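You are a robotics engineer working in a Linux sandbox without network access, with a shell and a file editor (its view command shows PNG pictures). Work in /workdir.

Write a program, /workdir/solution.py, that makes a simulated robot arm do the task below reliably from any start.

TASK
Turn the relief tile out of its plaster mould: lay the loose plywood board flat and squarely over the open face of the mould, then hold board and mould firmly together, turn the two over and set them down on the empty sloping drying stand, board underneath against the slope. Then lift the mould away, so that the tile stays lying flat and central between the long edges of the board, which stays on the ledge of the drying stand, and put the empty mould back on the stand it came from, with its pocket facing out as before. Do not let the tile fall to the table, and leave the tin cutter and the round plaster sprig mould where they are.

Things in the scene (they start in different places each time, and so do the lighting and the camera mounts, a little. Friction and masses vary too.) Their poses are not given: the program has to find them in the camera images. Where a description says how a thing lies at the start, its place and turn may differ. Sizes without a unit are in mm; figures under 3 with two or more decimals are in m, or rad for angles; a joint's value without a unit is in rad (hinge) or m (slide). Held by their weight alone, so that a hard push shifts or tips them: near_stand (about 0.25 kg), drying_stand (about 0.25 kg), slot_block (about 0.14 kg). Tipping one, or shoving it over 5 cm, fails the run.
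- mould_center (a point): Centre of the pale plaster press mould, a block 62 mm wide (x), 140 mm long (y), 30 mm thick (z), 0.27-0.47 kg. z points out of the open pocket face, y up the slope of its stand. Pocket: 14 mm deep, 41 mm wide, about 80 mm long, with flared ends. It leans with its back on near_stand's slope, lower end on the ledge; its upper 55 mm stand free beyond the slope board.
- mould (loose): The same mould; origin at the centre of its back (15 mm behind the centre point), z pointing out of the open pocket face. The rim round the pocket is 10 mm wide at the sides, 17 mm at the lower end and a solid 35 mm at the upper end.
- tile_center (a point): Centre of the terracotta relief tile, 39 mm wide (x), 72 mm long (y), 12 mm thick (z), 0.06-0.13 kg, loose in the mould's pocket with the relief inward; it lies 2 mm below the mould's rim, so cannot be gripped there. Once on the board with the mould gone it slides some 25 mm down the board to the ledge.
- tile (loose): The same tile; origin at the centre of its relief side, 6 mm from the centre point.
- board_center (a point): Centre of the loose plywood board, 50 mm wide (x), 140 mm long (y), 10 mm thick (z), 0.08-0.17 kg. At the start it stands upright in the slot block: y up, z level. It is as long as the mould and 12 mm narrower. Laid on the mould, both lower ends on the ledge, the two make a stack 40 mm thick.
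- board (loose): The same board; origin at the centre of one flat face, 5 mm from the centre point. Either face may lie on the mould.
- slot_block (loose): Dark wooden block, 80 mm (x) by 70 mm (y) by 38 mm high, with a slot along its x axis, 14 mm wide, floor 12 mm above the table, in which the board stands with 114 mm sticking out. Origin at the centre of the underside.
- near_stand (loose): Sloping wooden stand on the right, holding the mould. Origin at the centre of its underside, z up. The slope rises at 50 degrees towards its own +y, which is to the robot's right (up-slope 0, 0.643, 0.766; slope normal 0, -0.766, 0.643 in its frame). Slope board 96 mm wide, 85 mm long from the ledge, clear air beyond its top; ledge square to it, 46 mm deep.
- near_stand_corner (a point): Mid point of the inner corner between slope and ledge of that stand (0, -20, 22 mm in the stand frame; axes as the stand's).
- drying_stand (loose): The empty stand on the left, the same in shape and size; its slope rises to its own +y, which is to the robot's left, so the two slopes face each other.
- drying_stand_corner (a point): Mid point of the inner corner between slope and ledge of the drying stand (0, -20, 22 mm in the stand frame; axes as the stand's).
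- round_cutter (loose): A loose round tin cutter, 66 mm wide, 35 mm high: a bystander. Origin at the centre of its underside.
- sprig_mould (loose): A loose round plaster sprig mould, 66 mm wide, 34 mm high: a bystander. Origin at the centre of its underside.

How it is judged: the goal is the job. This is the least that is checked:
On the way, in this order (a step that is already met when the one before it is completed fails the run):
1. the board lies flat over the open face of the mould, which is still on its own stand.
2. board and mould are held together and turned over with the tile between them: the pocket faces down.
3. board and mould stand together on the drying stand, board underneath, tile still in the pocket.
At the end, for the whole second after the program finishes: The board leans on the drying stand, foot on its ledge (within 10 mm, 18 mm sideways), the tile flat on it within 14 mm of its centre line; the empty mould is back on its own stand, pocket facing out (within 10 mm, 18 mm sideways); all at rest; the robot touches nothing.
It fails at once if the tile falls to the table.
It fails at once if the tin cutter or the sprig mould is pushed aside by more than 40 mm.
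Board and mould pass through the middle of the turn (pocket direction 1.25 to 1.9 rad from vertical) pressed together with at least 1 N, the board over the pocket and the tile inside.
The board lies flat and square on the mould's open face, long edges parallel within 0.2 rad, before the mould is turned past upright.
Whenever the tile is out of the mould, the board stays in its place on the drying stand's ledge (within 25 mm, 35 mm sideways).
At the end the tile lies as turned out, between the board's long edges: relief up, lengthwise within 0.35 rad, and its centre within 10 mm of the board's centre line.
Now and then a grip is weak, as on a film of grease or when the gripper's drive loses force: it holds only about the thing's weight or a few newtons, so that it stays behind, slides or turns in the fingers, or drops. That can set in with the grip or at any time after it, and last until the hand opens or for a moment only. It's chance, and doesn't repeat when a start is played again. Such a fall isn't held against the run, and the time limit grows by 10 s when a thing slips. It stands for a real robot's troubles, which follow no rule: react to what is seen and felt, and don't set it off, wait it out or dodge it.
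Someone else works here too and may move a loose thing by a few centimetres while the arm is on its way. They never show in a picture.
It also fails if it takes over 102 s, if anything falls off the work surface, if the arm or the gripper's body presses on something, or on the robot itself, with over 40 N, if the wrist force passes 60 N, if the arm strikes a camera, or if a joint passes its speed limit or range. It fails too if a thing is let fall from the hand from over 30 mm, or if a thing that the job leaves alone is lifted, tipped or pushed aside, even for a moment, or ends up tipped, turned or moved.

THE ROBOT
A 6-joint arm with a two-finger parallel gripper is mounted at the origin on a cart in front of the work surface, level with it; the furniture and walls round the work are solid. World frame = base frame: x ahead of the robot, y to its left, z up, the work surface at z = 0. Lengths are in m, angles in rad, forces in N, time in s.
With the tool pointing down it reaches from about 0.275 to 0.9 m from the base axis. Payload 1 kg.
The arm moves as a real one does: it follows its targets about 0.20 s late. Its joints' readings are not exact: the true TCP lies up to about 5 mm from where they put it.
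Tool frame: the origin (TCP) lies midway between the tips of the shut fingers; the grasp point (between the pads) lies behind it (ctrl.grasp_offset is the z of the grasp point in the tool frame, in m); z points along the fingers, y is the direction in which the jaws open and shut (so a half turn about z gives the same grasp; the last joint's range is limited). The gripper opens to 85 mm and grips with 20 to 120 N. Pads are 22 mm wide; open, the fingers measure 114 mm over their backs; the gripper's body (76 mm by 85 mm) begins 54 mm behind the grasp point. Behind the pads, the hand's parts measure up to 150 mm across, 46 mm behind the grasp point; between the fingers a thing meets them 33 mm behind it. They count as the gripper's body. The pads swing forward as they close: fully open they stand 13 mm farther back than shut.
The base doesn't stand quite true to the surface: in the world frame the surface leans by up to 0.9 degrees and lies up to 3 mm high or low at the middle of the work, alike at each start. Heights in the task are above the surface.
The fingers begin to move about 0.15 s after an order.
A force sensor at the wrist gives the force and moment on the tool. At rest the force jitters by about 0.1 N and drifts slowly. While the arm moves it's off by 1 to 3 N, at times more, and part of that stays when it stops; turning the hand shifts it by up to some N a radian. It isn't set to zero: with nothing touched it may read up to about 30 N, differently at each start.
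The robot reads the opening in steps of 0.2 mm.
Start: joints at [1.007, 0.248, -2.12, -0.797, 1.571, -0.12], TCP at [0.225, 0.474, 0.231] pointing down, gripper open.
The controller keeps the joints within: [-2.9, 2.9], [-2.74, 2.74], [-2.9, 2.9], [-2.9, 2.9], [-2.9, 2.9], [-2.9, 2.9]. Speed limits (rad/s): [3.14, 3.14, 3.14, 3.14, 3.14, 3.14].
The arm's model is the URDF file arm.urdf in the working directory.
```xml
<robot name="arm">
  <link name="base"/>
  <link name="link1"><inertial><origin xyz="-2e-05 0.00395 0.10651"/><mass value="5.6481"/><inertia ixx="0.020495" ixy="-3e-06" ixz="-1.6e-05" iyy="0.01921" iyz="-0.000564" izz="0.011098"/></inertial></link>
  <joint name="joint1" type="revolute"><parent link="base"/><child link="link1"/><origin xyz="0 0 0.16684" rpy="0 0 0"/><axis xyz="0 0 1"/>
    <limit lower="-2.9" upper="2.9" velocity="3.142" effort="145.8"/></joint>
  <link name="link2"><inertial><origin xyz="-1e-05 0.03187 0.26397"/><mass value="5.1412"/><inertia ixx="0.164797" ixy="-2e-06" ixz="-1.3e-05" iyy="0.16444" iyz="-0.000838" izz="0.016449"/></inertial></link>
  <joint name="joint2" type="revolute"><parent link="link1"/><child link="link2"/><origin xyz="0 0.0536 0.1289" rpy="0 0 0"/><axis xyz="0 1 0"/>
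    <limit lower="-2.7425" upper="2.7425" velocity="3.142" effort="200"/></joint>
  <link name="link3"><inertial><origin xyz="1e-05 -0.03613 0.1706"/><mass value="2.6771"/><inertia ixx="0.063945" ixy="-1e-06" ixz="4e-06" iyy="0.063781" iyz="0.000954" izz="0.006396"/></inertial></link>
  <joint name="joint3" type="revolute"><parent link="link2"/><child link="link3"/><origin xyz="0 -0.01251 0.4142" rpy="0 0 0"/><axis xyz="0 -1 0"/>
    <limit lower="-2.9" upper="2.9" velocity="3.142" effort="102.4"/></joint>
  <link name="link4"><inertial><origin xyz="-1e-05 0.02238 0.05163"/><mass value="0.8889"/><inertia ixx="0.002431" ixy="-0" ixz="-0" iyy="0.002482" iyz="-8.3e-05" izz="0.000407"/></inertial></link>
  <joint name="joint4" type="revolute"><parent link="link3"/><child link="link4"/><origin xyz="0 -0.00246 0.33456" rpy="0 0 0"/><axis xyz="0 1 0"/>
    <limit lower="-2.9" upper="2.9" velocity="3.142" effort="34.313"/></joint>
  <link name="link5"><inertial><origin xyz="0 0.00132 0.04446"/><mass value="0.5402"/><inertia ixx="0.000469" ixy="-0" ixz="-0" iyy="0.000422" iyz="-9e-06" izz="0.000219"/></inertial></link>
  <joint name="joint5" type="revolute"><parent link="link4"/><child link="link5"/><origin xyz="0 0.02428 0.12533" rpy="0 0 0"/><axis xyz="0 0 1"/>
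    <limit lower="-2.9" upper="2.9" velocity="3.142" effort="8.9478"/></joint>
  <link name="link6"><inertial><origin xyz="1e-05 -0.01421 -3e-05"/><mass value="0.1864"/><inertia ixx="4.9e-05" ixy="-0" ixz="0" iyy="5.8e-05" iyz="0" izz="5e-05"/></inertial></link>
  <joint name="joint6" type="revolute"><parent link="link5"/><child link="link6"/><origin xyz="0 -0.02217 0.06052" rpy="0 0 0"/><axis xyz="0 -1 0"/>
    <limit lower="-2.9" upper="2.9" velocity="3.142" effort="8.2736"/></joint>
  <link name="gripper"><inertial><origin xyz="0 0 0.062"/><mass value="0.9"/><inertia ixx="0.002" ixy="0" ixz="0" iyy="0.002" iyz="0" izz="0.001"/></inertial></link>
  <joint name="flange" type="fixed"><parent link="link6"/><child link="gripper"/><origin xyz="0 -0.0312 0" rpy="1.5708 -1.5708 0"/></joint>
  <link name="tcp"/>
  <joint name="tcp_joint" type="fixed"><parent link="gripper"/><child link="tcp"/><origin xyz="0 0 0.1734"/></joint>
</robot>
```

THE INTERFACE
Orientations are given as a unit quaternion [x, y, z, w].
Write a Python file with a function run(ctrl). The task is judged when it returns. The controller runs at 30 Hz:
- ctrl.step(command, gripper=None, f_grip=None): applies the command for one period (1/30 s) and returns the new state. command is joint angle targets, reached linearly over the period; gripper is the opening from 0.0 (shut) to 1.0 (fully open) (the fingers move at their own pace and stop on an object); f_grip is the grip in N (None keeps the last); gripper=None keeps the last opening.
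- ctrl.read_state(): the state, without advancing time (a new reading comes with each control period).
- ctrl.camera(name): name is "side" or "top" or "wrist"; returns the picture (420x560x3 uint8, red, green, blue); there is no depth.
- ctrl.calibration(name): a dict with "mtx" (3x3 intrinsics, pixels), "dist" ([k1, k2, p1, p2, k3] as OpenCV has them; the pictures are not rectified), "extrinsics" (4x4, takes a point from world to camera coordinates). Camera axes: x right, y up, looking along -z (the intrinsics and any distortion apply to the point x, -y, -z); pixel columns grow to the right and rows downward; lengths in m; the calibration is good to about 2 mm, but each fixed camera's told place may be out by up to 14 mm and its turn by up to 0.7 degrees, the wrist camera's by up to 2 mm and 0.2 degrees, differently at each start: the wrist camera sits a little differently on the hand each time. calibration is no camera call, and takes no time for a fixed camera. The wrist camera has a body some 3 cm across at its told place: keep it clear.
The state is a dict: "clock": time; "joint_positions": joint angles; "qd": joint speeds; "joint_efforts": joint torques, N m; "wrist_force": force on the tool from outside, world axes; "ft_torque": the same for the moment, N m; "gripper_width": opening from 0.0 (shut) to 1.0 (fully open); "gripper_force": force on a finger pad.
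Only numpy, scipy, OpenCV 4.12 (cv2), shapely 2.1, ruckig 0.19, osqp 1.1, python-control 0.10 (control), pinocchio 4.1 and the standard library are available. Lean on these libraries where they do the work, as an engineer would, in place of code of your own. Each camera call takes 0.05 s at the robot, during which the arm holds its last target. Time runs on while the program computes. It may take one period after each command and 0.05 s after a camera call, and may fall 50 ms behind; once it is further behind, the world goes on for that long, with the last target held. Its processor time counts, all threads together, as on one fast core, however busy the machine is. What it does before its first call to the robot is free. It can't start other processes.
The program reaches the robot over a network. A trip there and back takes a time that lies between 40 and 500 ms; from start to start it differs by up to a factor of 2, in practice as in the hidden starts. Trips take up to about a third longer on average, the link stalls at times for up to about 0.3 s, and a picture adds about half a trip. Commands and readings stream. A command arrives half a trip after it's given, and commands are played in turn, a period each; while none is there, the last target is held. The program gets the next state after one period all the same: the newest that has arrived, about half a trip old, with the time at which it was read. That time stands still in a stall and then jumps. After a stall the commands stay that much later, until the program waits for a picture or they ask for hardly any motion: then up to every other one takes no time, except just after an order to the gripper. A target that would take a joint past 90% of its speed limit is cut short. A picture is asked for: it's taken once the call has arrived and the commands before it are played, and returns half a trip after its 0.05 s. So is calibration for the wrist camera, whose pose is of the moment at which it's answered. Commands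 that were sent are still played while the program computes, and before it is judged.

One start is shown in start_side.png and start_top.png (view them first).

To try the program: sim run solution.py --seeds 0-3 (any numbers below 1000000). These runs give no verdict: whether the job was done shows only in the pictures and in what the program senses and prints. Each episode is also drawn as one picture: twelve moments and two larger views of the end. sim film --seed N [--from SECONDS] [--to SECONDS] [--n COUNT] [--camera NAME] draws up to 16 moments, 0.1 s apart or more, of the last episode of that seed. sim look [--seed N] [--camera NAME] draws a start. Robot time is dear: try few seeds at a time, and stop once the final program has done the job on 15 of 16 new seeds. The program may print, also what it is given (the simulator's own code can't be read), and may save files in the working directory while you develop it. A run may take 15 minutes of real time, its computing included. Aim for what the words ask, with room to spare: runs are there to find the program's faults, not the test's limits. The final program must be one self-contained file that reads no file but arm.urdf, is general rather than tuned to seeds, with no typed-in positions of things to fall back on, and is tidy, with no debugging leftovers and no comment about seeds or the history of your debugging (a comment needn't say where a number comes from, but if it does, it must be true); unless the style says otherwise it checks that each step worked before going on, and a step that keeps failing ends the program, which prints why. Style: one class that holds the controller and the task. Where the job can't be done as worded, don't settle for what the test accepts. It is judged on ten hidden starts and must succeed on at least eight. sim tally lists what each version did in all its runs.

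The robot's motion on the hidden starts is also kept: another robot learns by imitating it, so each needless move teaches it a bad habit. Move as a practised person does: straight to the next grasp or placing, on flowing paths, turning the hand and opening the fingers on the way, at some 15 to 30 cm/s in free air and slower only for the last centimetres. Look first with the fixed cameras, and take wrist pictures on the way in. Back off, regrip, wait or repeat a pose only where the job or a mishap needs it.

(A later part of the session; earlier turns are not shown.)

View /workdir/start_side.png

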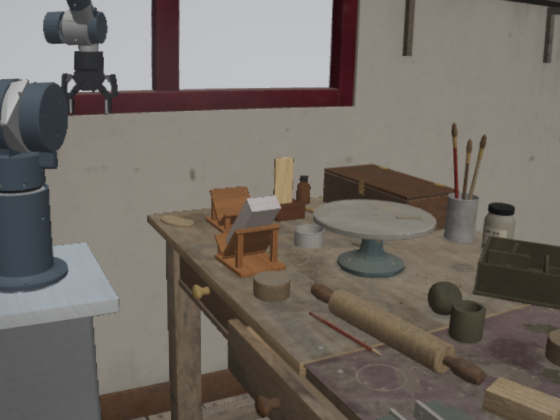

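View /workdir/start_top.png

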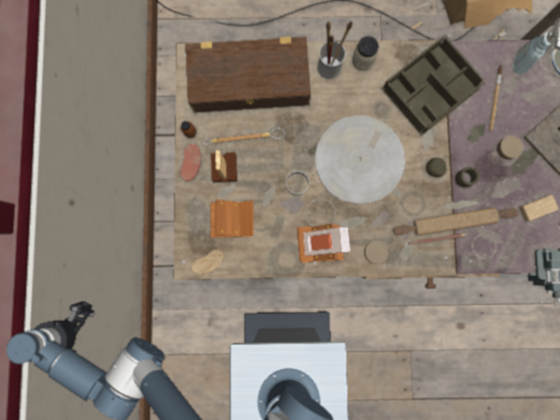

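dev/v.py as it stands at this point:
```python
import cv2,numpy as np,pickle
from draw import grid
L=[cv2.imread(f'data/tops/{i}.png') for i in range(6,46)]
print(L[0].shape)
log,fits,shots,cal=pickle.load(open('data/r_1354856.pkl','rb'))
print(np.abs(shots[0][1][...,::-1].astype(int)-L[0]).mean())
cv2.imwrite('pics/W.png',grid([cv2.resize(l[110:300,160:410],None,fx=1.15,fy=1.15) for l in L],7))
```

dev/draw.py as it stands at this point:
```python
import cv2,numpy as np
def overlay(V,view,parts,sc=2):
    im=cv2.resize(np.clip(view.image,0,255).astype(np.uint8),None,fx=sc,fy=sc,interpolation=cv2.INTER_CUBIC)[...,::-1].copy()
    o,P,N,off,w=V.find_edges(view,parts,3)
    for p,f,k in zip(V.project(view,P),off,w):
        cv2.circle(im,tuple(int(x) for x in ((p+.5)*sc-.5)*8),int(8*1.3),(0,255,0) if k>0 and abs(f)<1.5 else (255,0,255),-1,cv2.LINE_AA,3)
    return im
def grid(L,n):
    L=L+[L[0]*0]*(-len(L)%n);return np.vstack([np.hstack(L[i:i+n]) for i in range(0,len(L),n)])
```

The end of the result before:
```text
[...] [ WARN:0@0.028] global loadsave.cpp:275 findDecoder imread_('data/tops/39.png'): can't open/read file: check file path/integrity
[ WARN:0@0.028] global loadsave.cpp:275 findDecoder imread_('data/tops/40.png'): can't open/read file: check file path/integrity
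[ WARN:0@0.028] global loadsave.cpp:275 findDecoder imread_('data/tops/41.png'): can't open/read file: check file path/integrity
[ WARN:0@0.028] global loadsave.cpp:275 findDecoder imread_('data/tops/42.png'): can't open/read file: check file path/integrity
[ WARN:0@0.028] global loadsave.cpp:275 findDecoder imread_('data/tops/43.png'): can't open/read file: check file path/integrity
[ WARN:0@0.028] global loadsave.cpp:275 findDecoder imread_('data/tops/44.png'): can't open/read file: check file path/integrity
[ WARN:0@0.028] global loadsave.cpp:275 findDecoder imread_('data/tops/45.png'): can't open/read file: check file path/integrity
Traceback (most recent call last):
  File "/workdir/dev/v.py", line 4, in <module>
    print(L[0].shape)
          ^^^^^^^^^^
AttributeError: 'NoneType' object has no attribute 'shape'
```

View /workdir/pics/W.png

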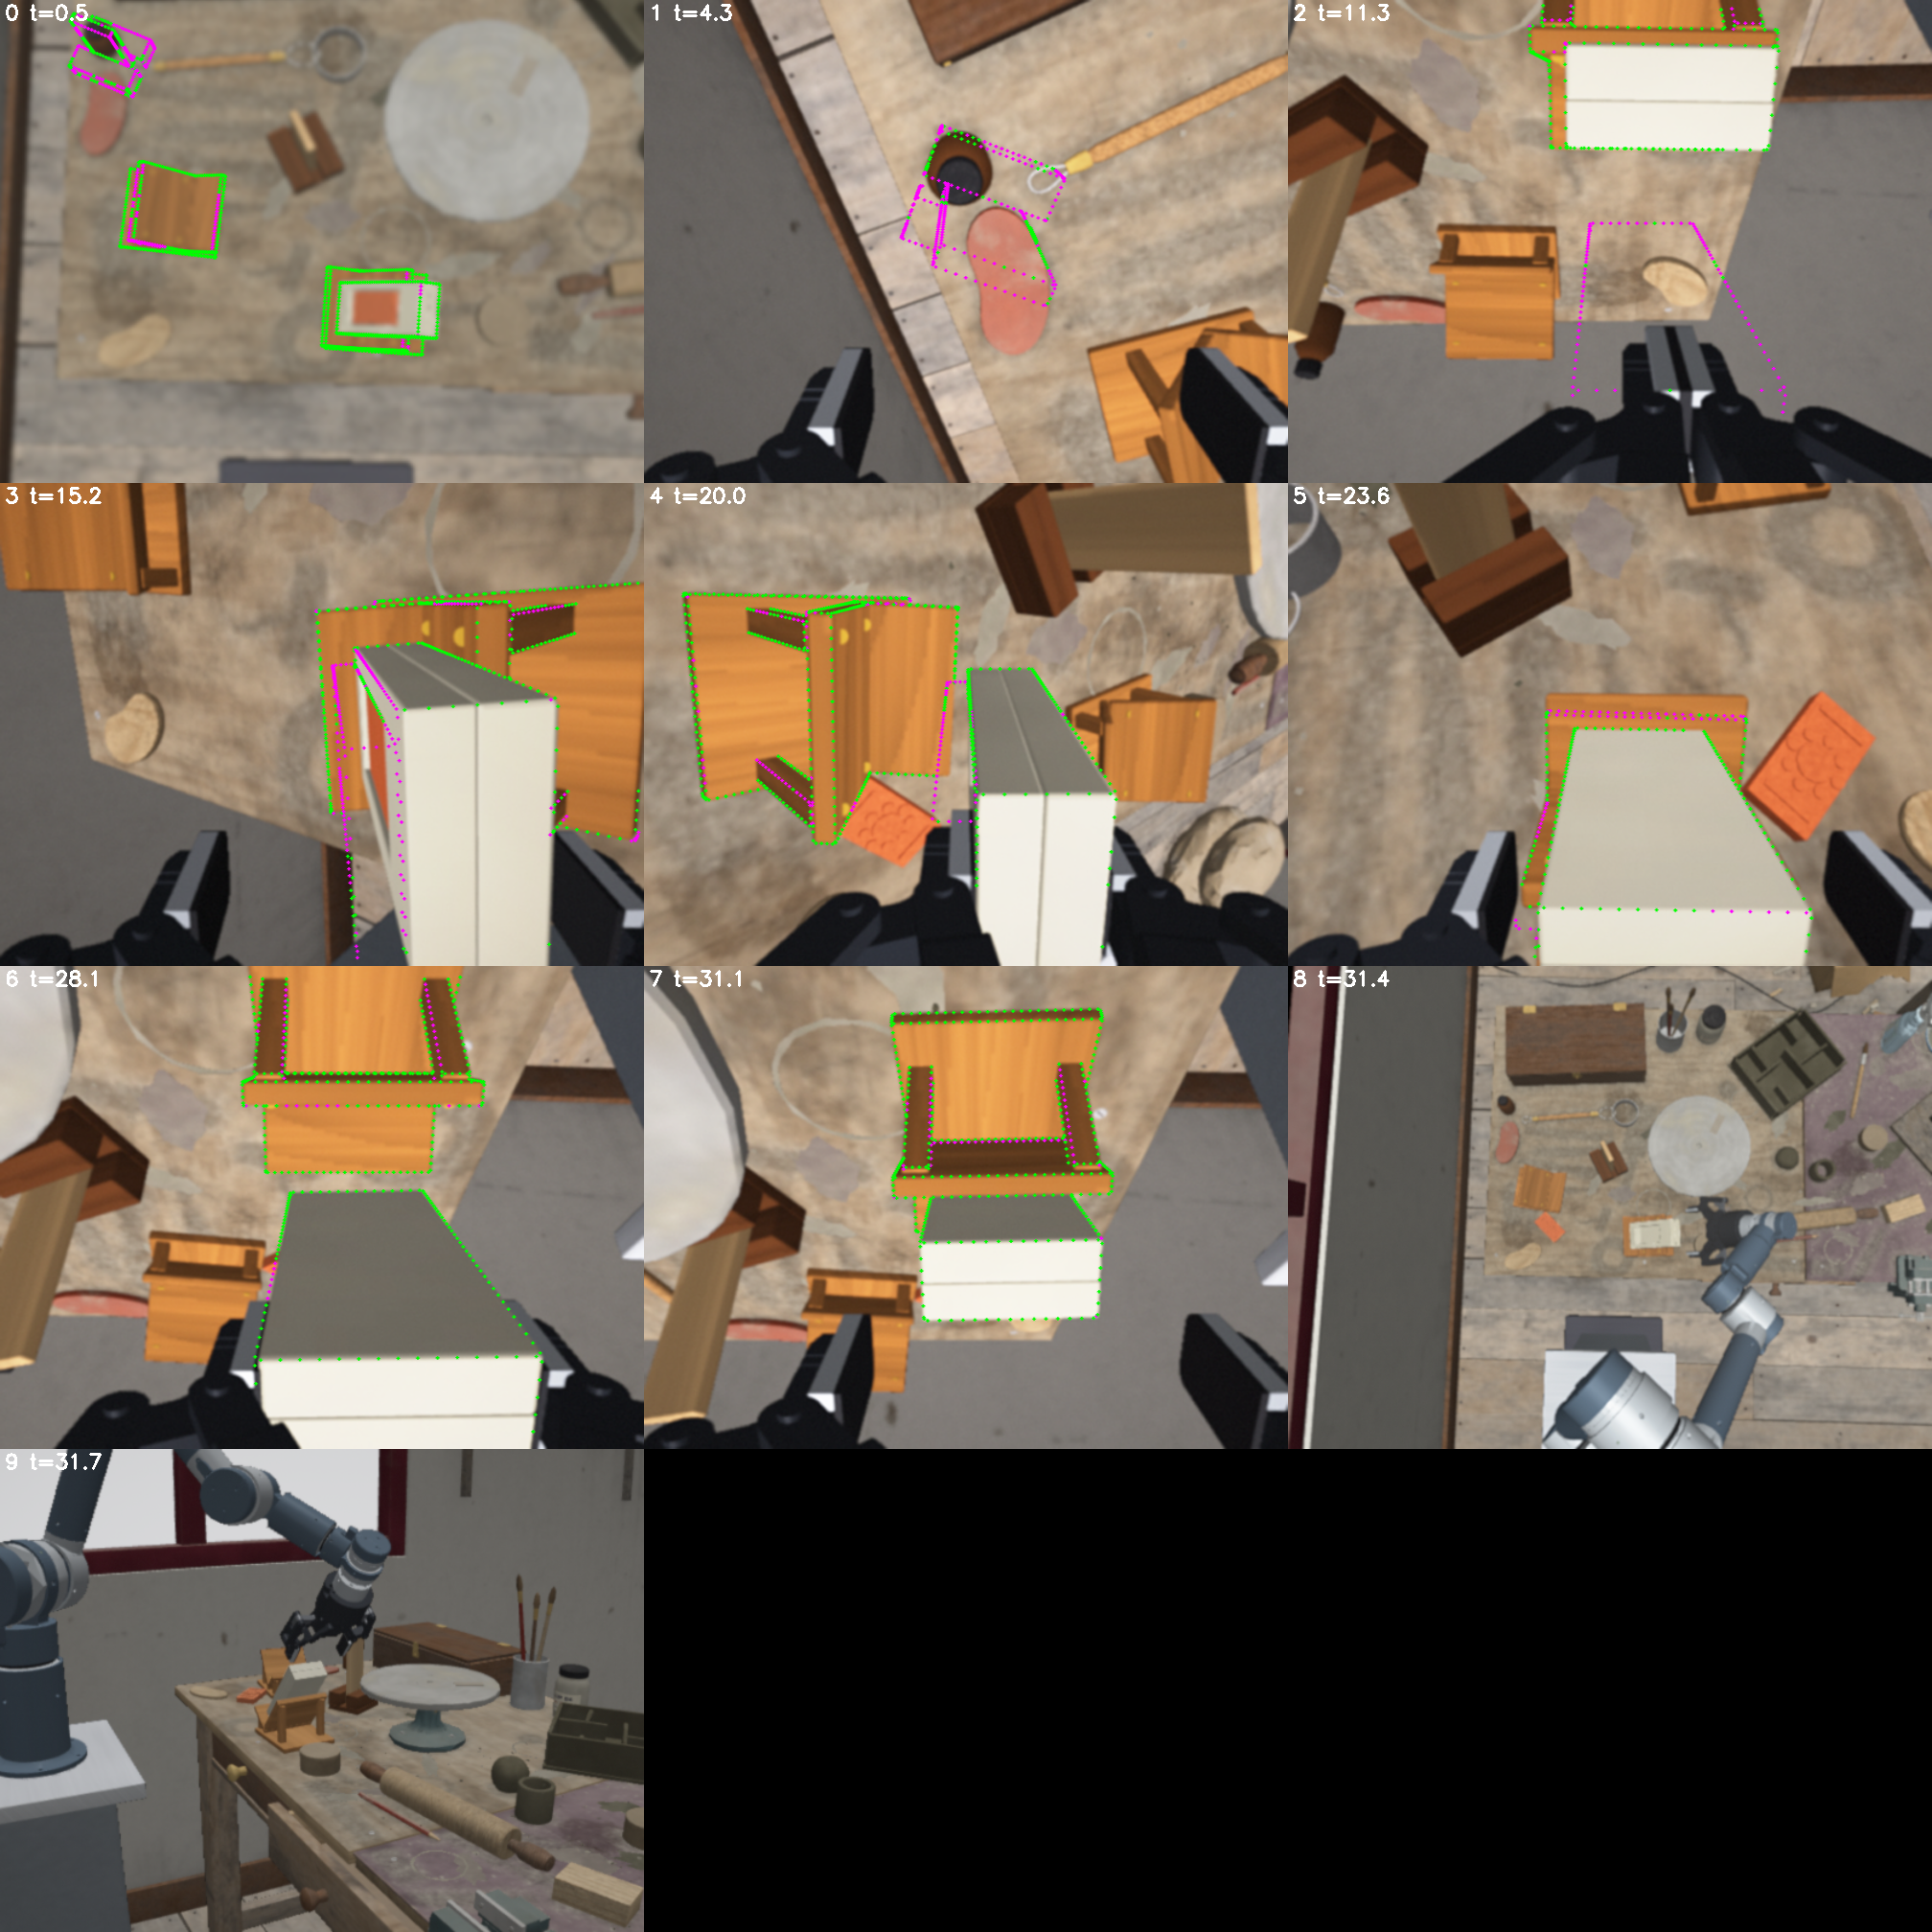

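```bash
cd /workdir; ls -tr pics | tr '\n' ' '; i=6; for f in $(ls -tr pics/look_* | tail -40); do mv $f data/tops/$i.png; i=$((i+1)); done; python dev/v.py
```

View /workdir/pics/W.png

```text
look_1.png look_2.png T.png film_7_0.png S.png film_8_0.png film_14_1.png film_14_2.png film_14_3.png film_14_4.png film_14_5.png film_14_6.png W.png P.png look_3.png look_4.png look_5.png look_6.png look_7.png look_8.png look_9.png look_10.png look_11.png look_12.png look_13.png look_14.png look_15.png look_16.png look_17.png look_18.png look_19.png look_20.png look_21.png look_22.png look_23.png look_24.png look_25.png look_26.png look_27.png look_28.png look_29.png look_30.png look_31.png look_32.png look_33.png look_34.png look_35.png look_36.png look_37.png look_38.png look_39.png look_40.png look_41.png look_42.png (420, 560, 3)
0.5754563492063492
```

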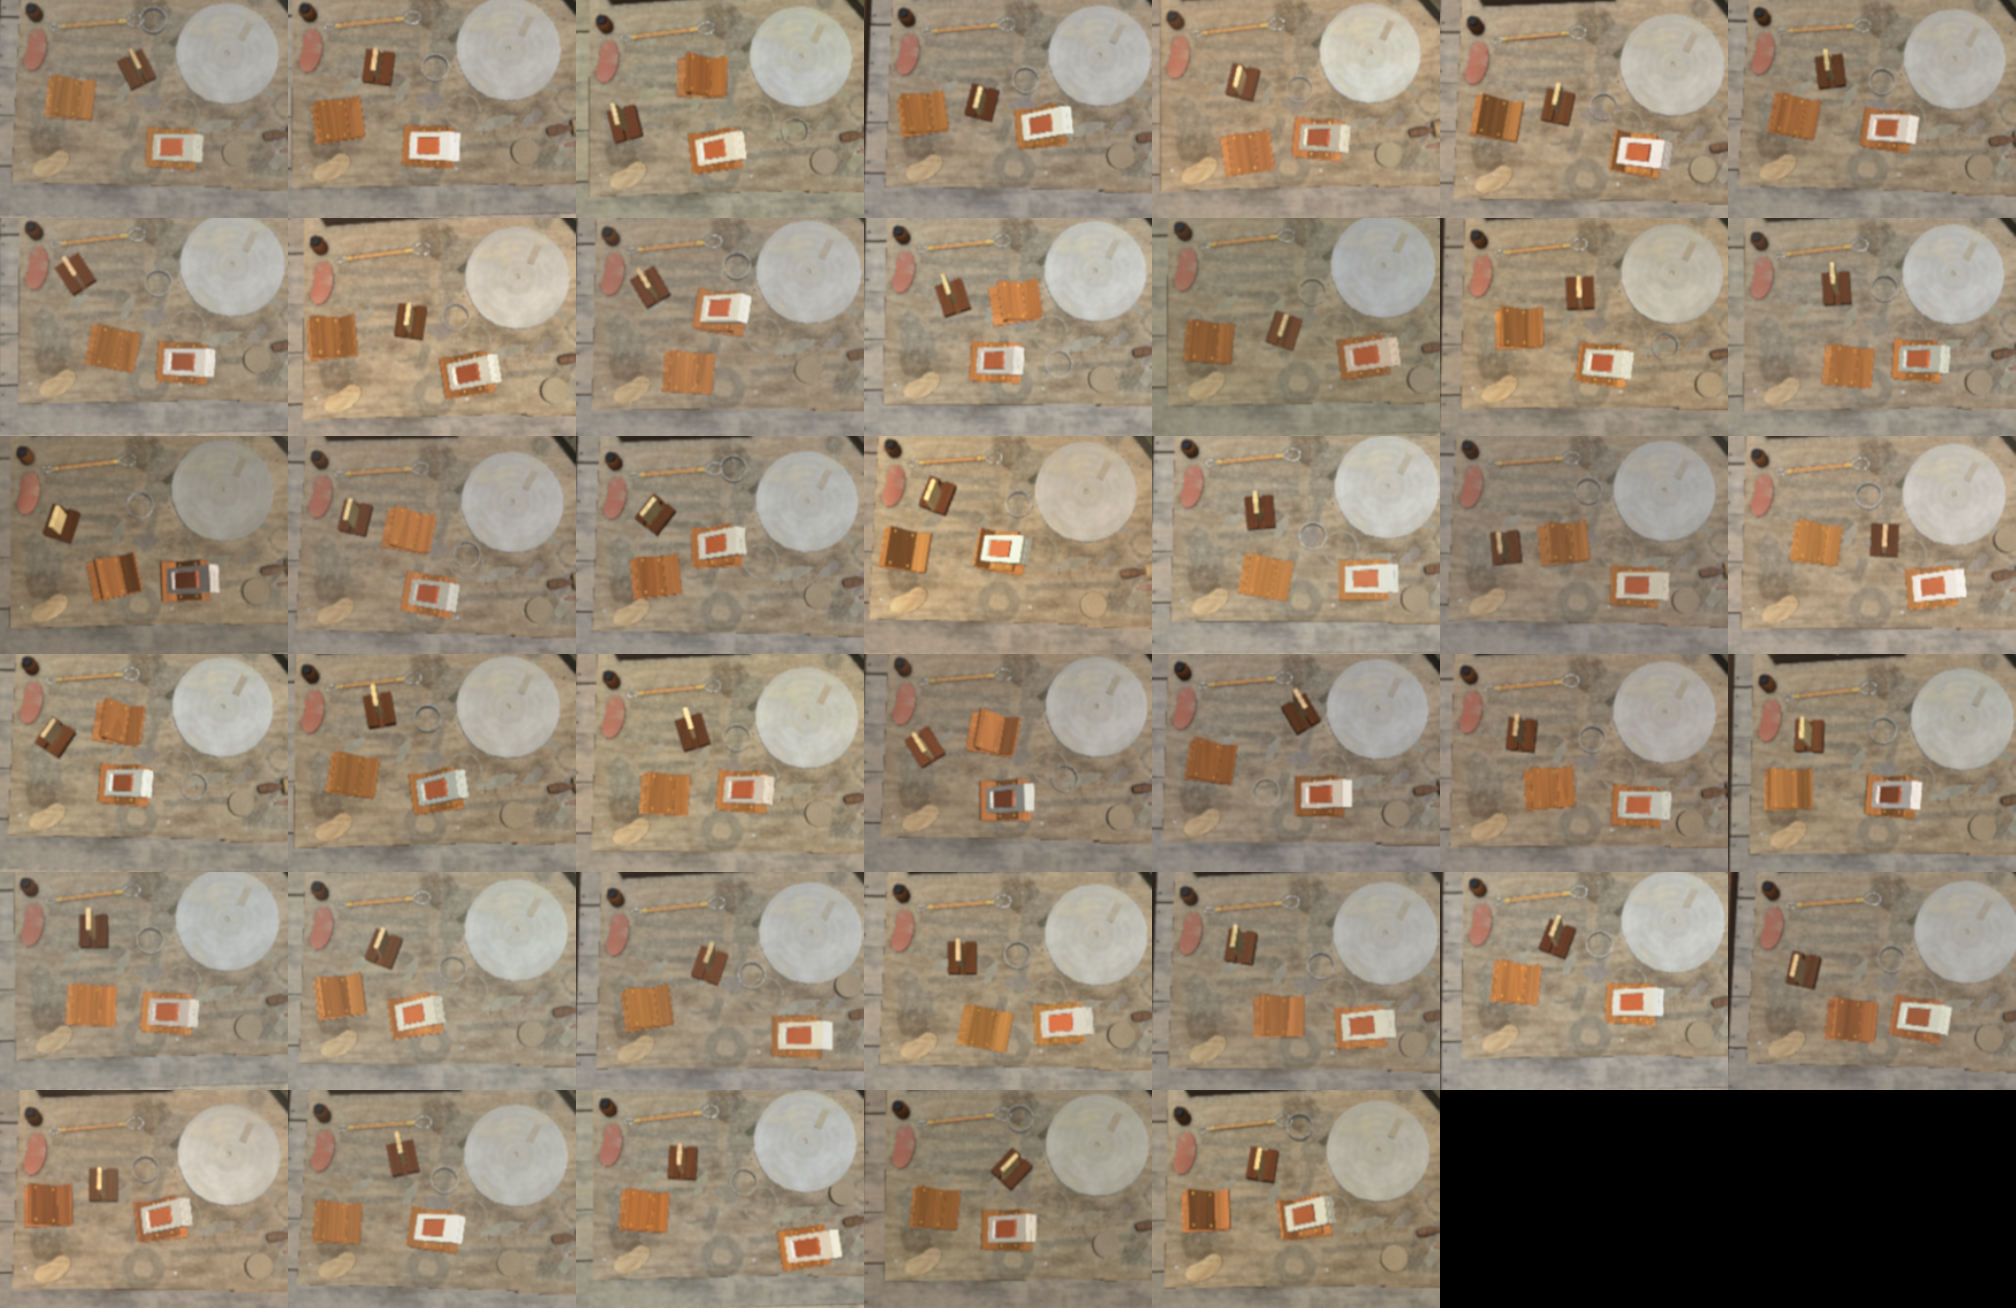

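```bash
cd /workdir; cat > dev/v.py <<'E'
import cv2,numpy as np,pickle,glob
from draw import grid
np.set_printoptions(precision=2,suppress=True,linewidth=150)
def W(im):
    s=cv2.GaussianBlur(im.astype(np.float32),(0,0),.7)
    w=np.log((s[...,0]+4)/(s[...,2]+4));a=w[::4,::4];m=np.median(a[(a>.15)&(a<.5)]);return w-m,m,s
L=[]
for i in range(6,46):
    im=cv2.imread(f'data/tops/{i}.png')[...,::-1];w,m,s=W(im)
    g=np.percentile(w,99.5)
    print(i,round(m,2),np.median(w[130:270,190:400]).round(2),np.percentile(w,[99,99.5,99.8]),end=' | ' if i%2==0 else '\n')
    L.append(cv2.resize(cv2.applyColorMap(np.clip((w/g+.4)/1.6*255,0,255).astype(np.uint8),cv2.COLORMAP_TURBO)[110:300,160:410],None,fx=1.15,fy=1.15))
cv2.imwrite('pics/W.png',grid(L,7))
for f in glob.glob('data/r_*'):
    log,fits,shots,cal=pickle.load(open(f,'rb'))
    print(np.array([W(s[1])[1] for s in shots]),np.array([np.percentile(W(s[1])[0],99.5) for s in shots]))
E
python dev/v.py
```

View /workdir/pics/W.png

```text
6 0.24 0.0 [0.49 0.58 0.6 ] | 7 0.24 0.03 [0.6  0.72 0.74]
8 0.24 0.01 [0.6  0.81 0.83] | 9 0.24 -0.0 [0.53 0.72 0.75]
10 0.27 0.06 [0.49 0.64 0.65] | 11 0.25 0.04 [0.58 0.69 0.71]
12 0.24 0.03 [0.55 0.71 0.72] | 13 0.24 0.01 [0.49 0.63 0.64]
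14 0.27 0.05 [0.57 0.69 0.71] | 15 0.24 0.0 [0.46 0.59 0.61]
16 0.24 0.0 [0.58 0.72 0.73] | 17 0.23 0.04 [0.5  0.69 0.71]
18 0.27 0.06 [0.54 0.71 0.72] | 19 0.23 0.0 [0.51 0.7  0.72]
20 0.24 0.05 [0.54 0.67 0.72] | 21 0.25 0.01 [0.44 0.64 0.66]
22 0.24 -0.01 [0.57 0.71 0.78] | 23 0.27 0.09 [0.51 0.7  0.72]
24 0.25 0.01 [0.52 0.65 0.68] | 25 0.23 0.0 [0.49 0.62 0.63]
26 0.24 0.03 [0.51 0.67 0.69] | 27 0.23 0.03 [0.53 0.69 0.71]
28 0.24 0.05 [0.6  0.7  0.71] | 29 0.27 0.01 [0.56 0.71 0.72]
30 0.24 0.04 [0.52 0.64 0.68] | 31 0.23 -0.0 [0.58 0.73 0.75]
32 0.23 0.04 [0.62 0.74 0.75] | 33 0.25 0.03 [0.53 0.69 0.7 ]
34 0.22 -0.01 [0.4  0.67 0.69] | 35 0.22 -0.01 [0.42 0.61 0.63]
36 0.22 -0.0 [0.57 0.66 0.72] | 37 0.23 0.04 [0.62 0.73 0.75]
38 0.24 0.0 [0.51 0.64 0.66] | 39 0.24 0.0 [0.55 0.68 0.75]
40 0.25 -0.0 [0.5  0.63 0.66] | 41 0.25 0.05 [0.46 0.65 0.68]
42 0.24 0.0 [0.46 0.6  0.63] | 43 0.21 0.02 [0.65 0.88 0.9 ]
44 0.26 0.01 [0.57 0.72 0.74] | 45 0.27 0.05 [0.55 0.69 0.71]
[0.25 0.3  0.36 0.37 0.31 0.29 0.37 0.37 0.25 0.27] [0.7  0.96 0.89 0.88 0.95 0.9  0.87 0.89 0.64 0.57]
[0.25 0.31 0.32 0.34 0.33 0.33 0.32 0.32 0.25 0.27] [0.67 0.87 0.85 0.85 0.86 0.87 0.86 0.86 0.65 0.55]
[0.2  0.22 0.2  0.24 0.21 0.23 0.22 0.23 0.2  0.28] [0.76 0.9  1.09 1.06 1.09 1.13 1.03 1.   0.69 0.58]
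[0.24 0.26 0.3  0.32 0.27 0.28 0.3  0.31 0.24 0.25] [0.58 0.88 0.85 0.88 0.91 0.97 0.84 0.82 0.58 0.53]
[0.24 0.26 0.28 0.29 0.29 0.27 0.26 0.29 0.24 0.27] [0.67 0.93 0.87 0.93 0.91 0.97 0.88 0.84 0.64 0.48]
[0.28 0.39 0.19 0.21 0.39 0.37 0.19 0.19 0.27 0.31] [0.78 0.86 1.15 1.17 0.96 1.   1.17 1.17 0.7  0.6 ]
[0.24 0.34 0.34 0.35 0.35 0.36 0.33 0.33 0.24 0.28] [0.67 0.88 0.85 0.85 0.86 0.88 0.86 0.88 0.64 0.56]
```

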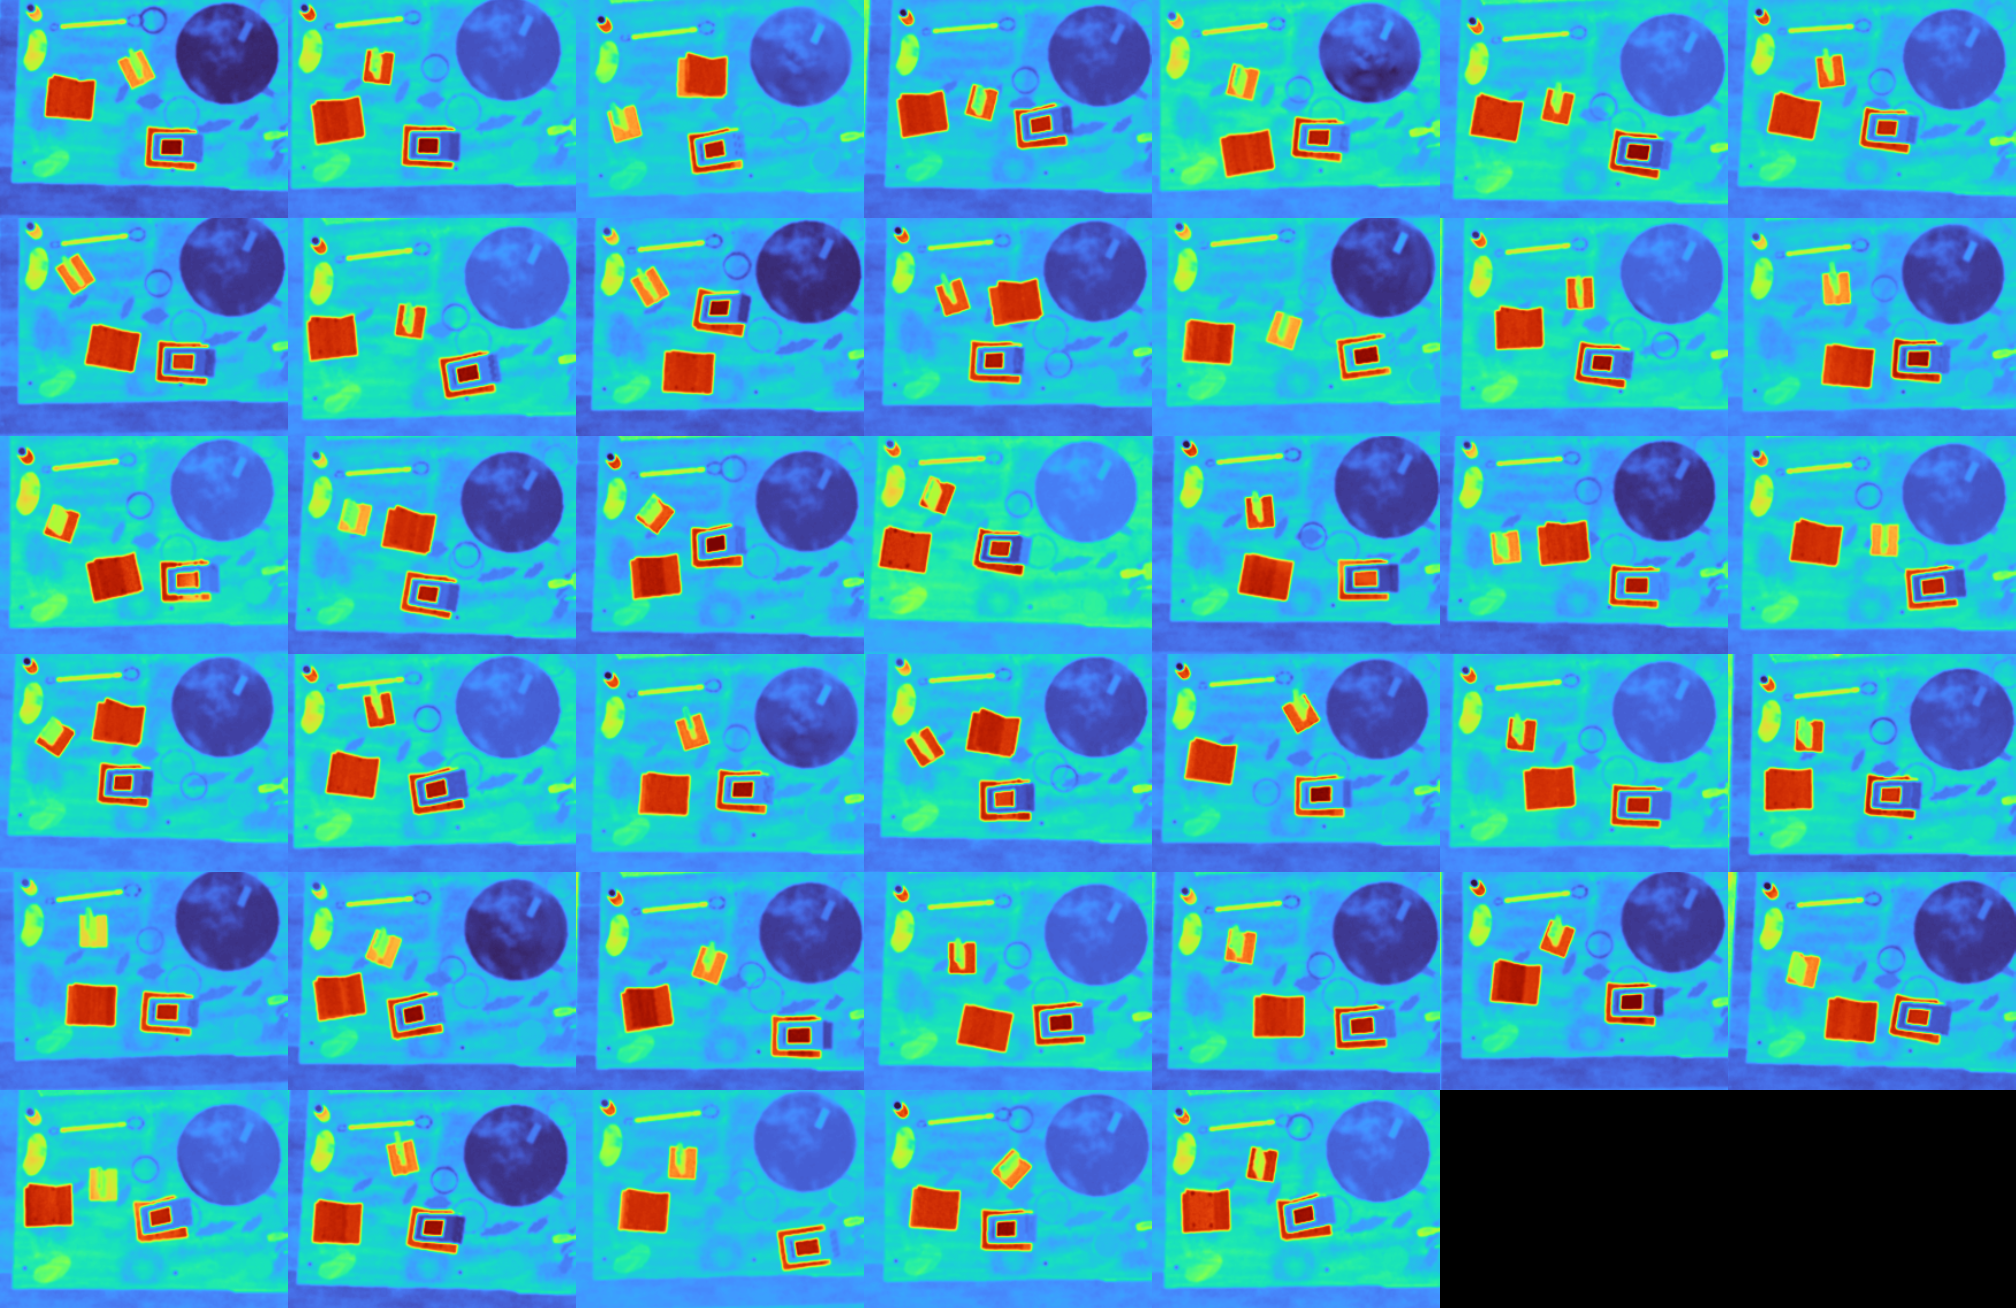

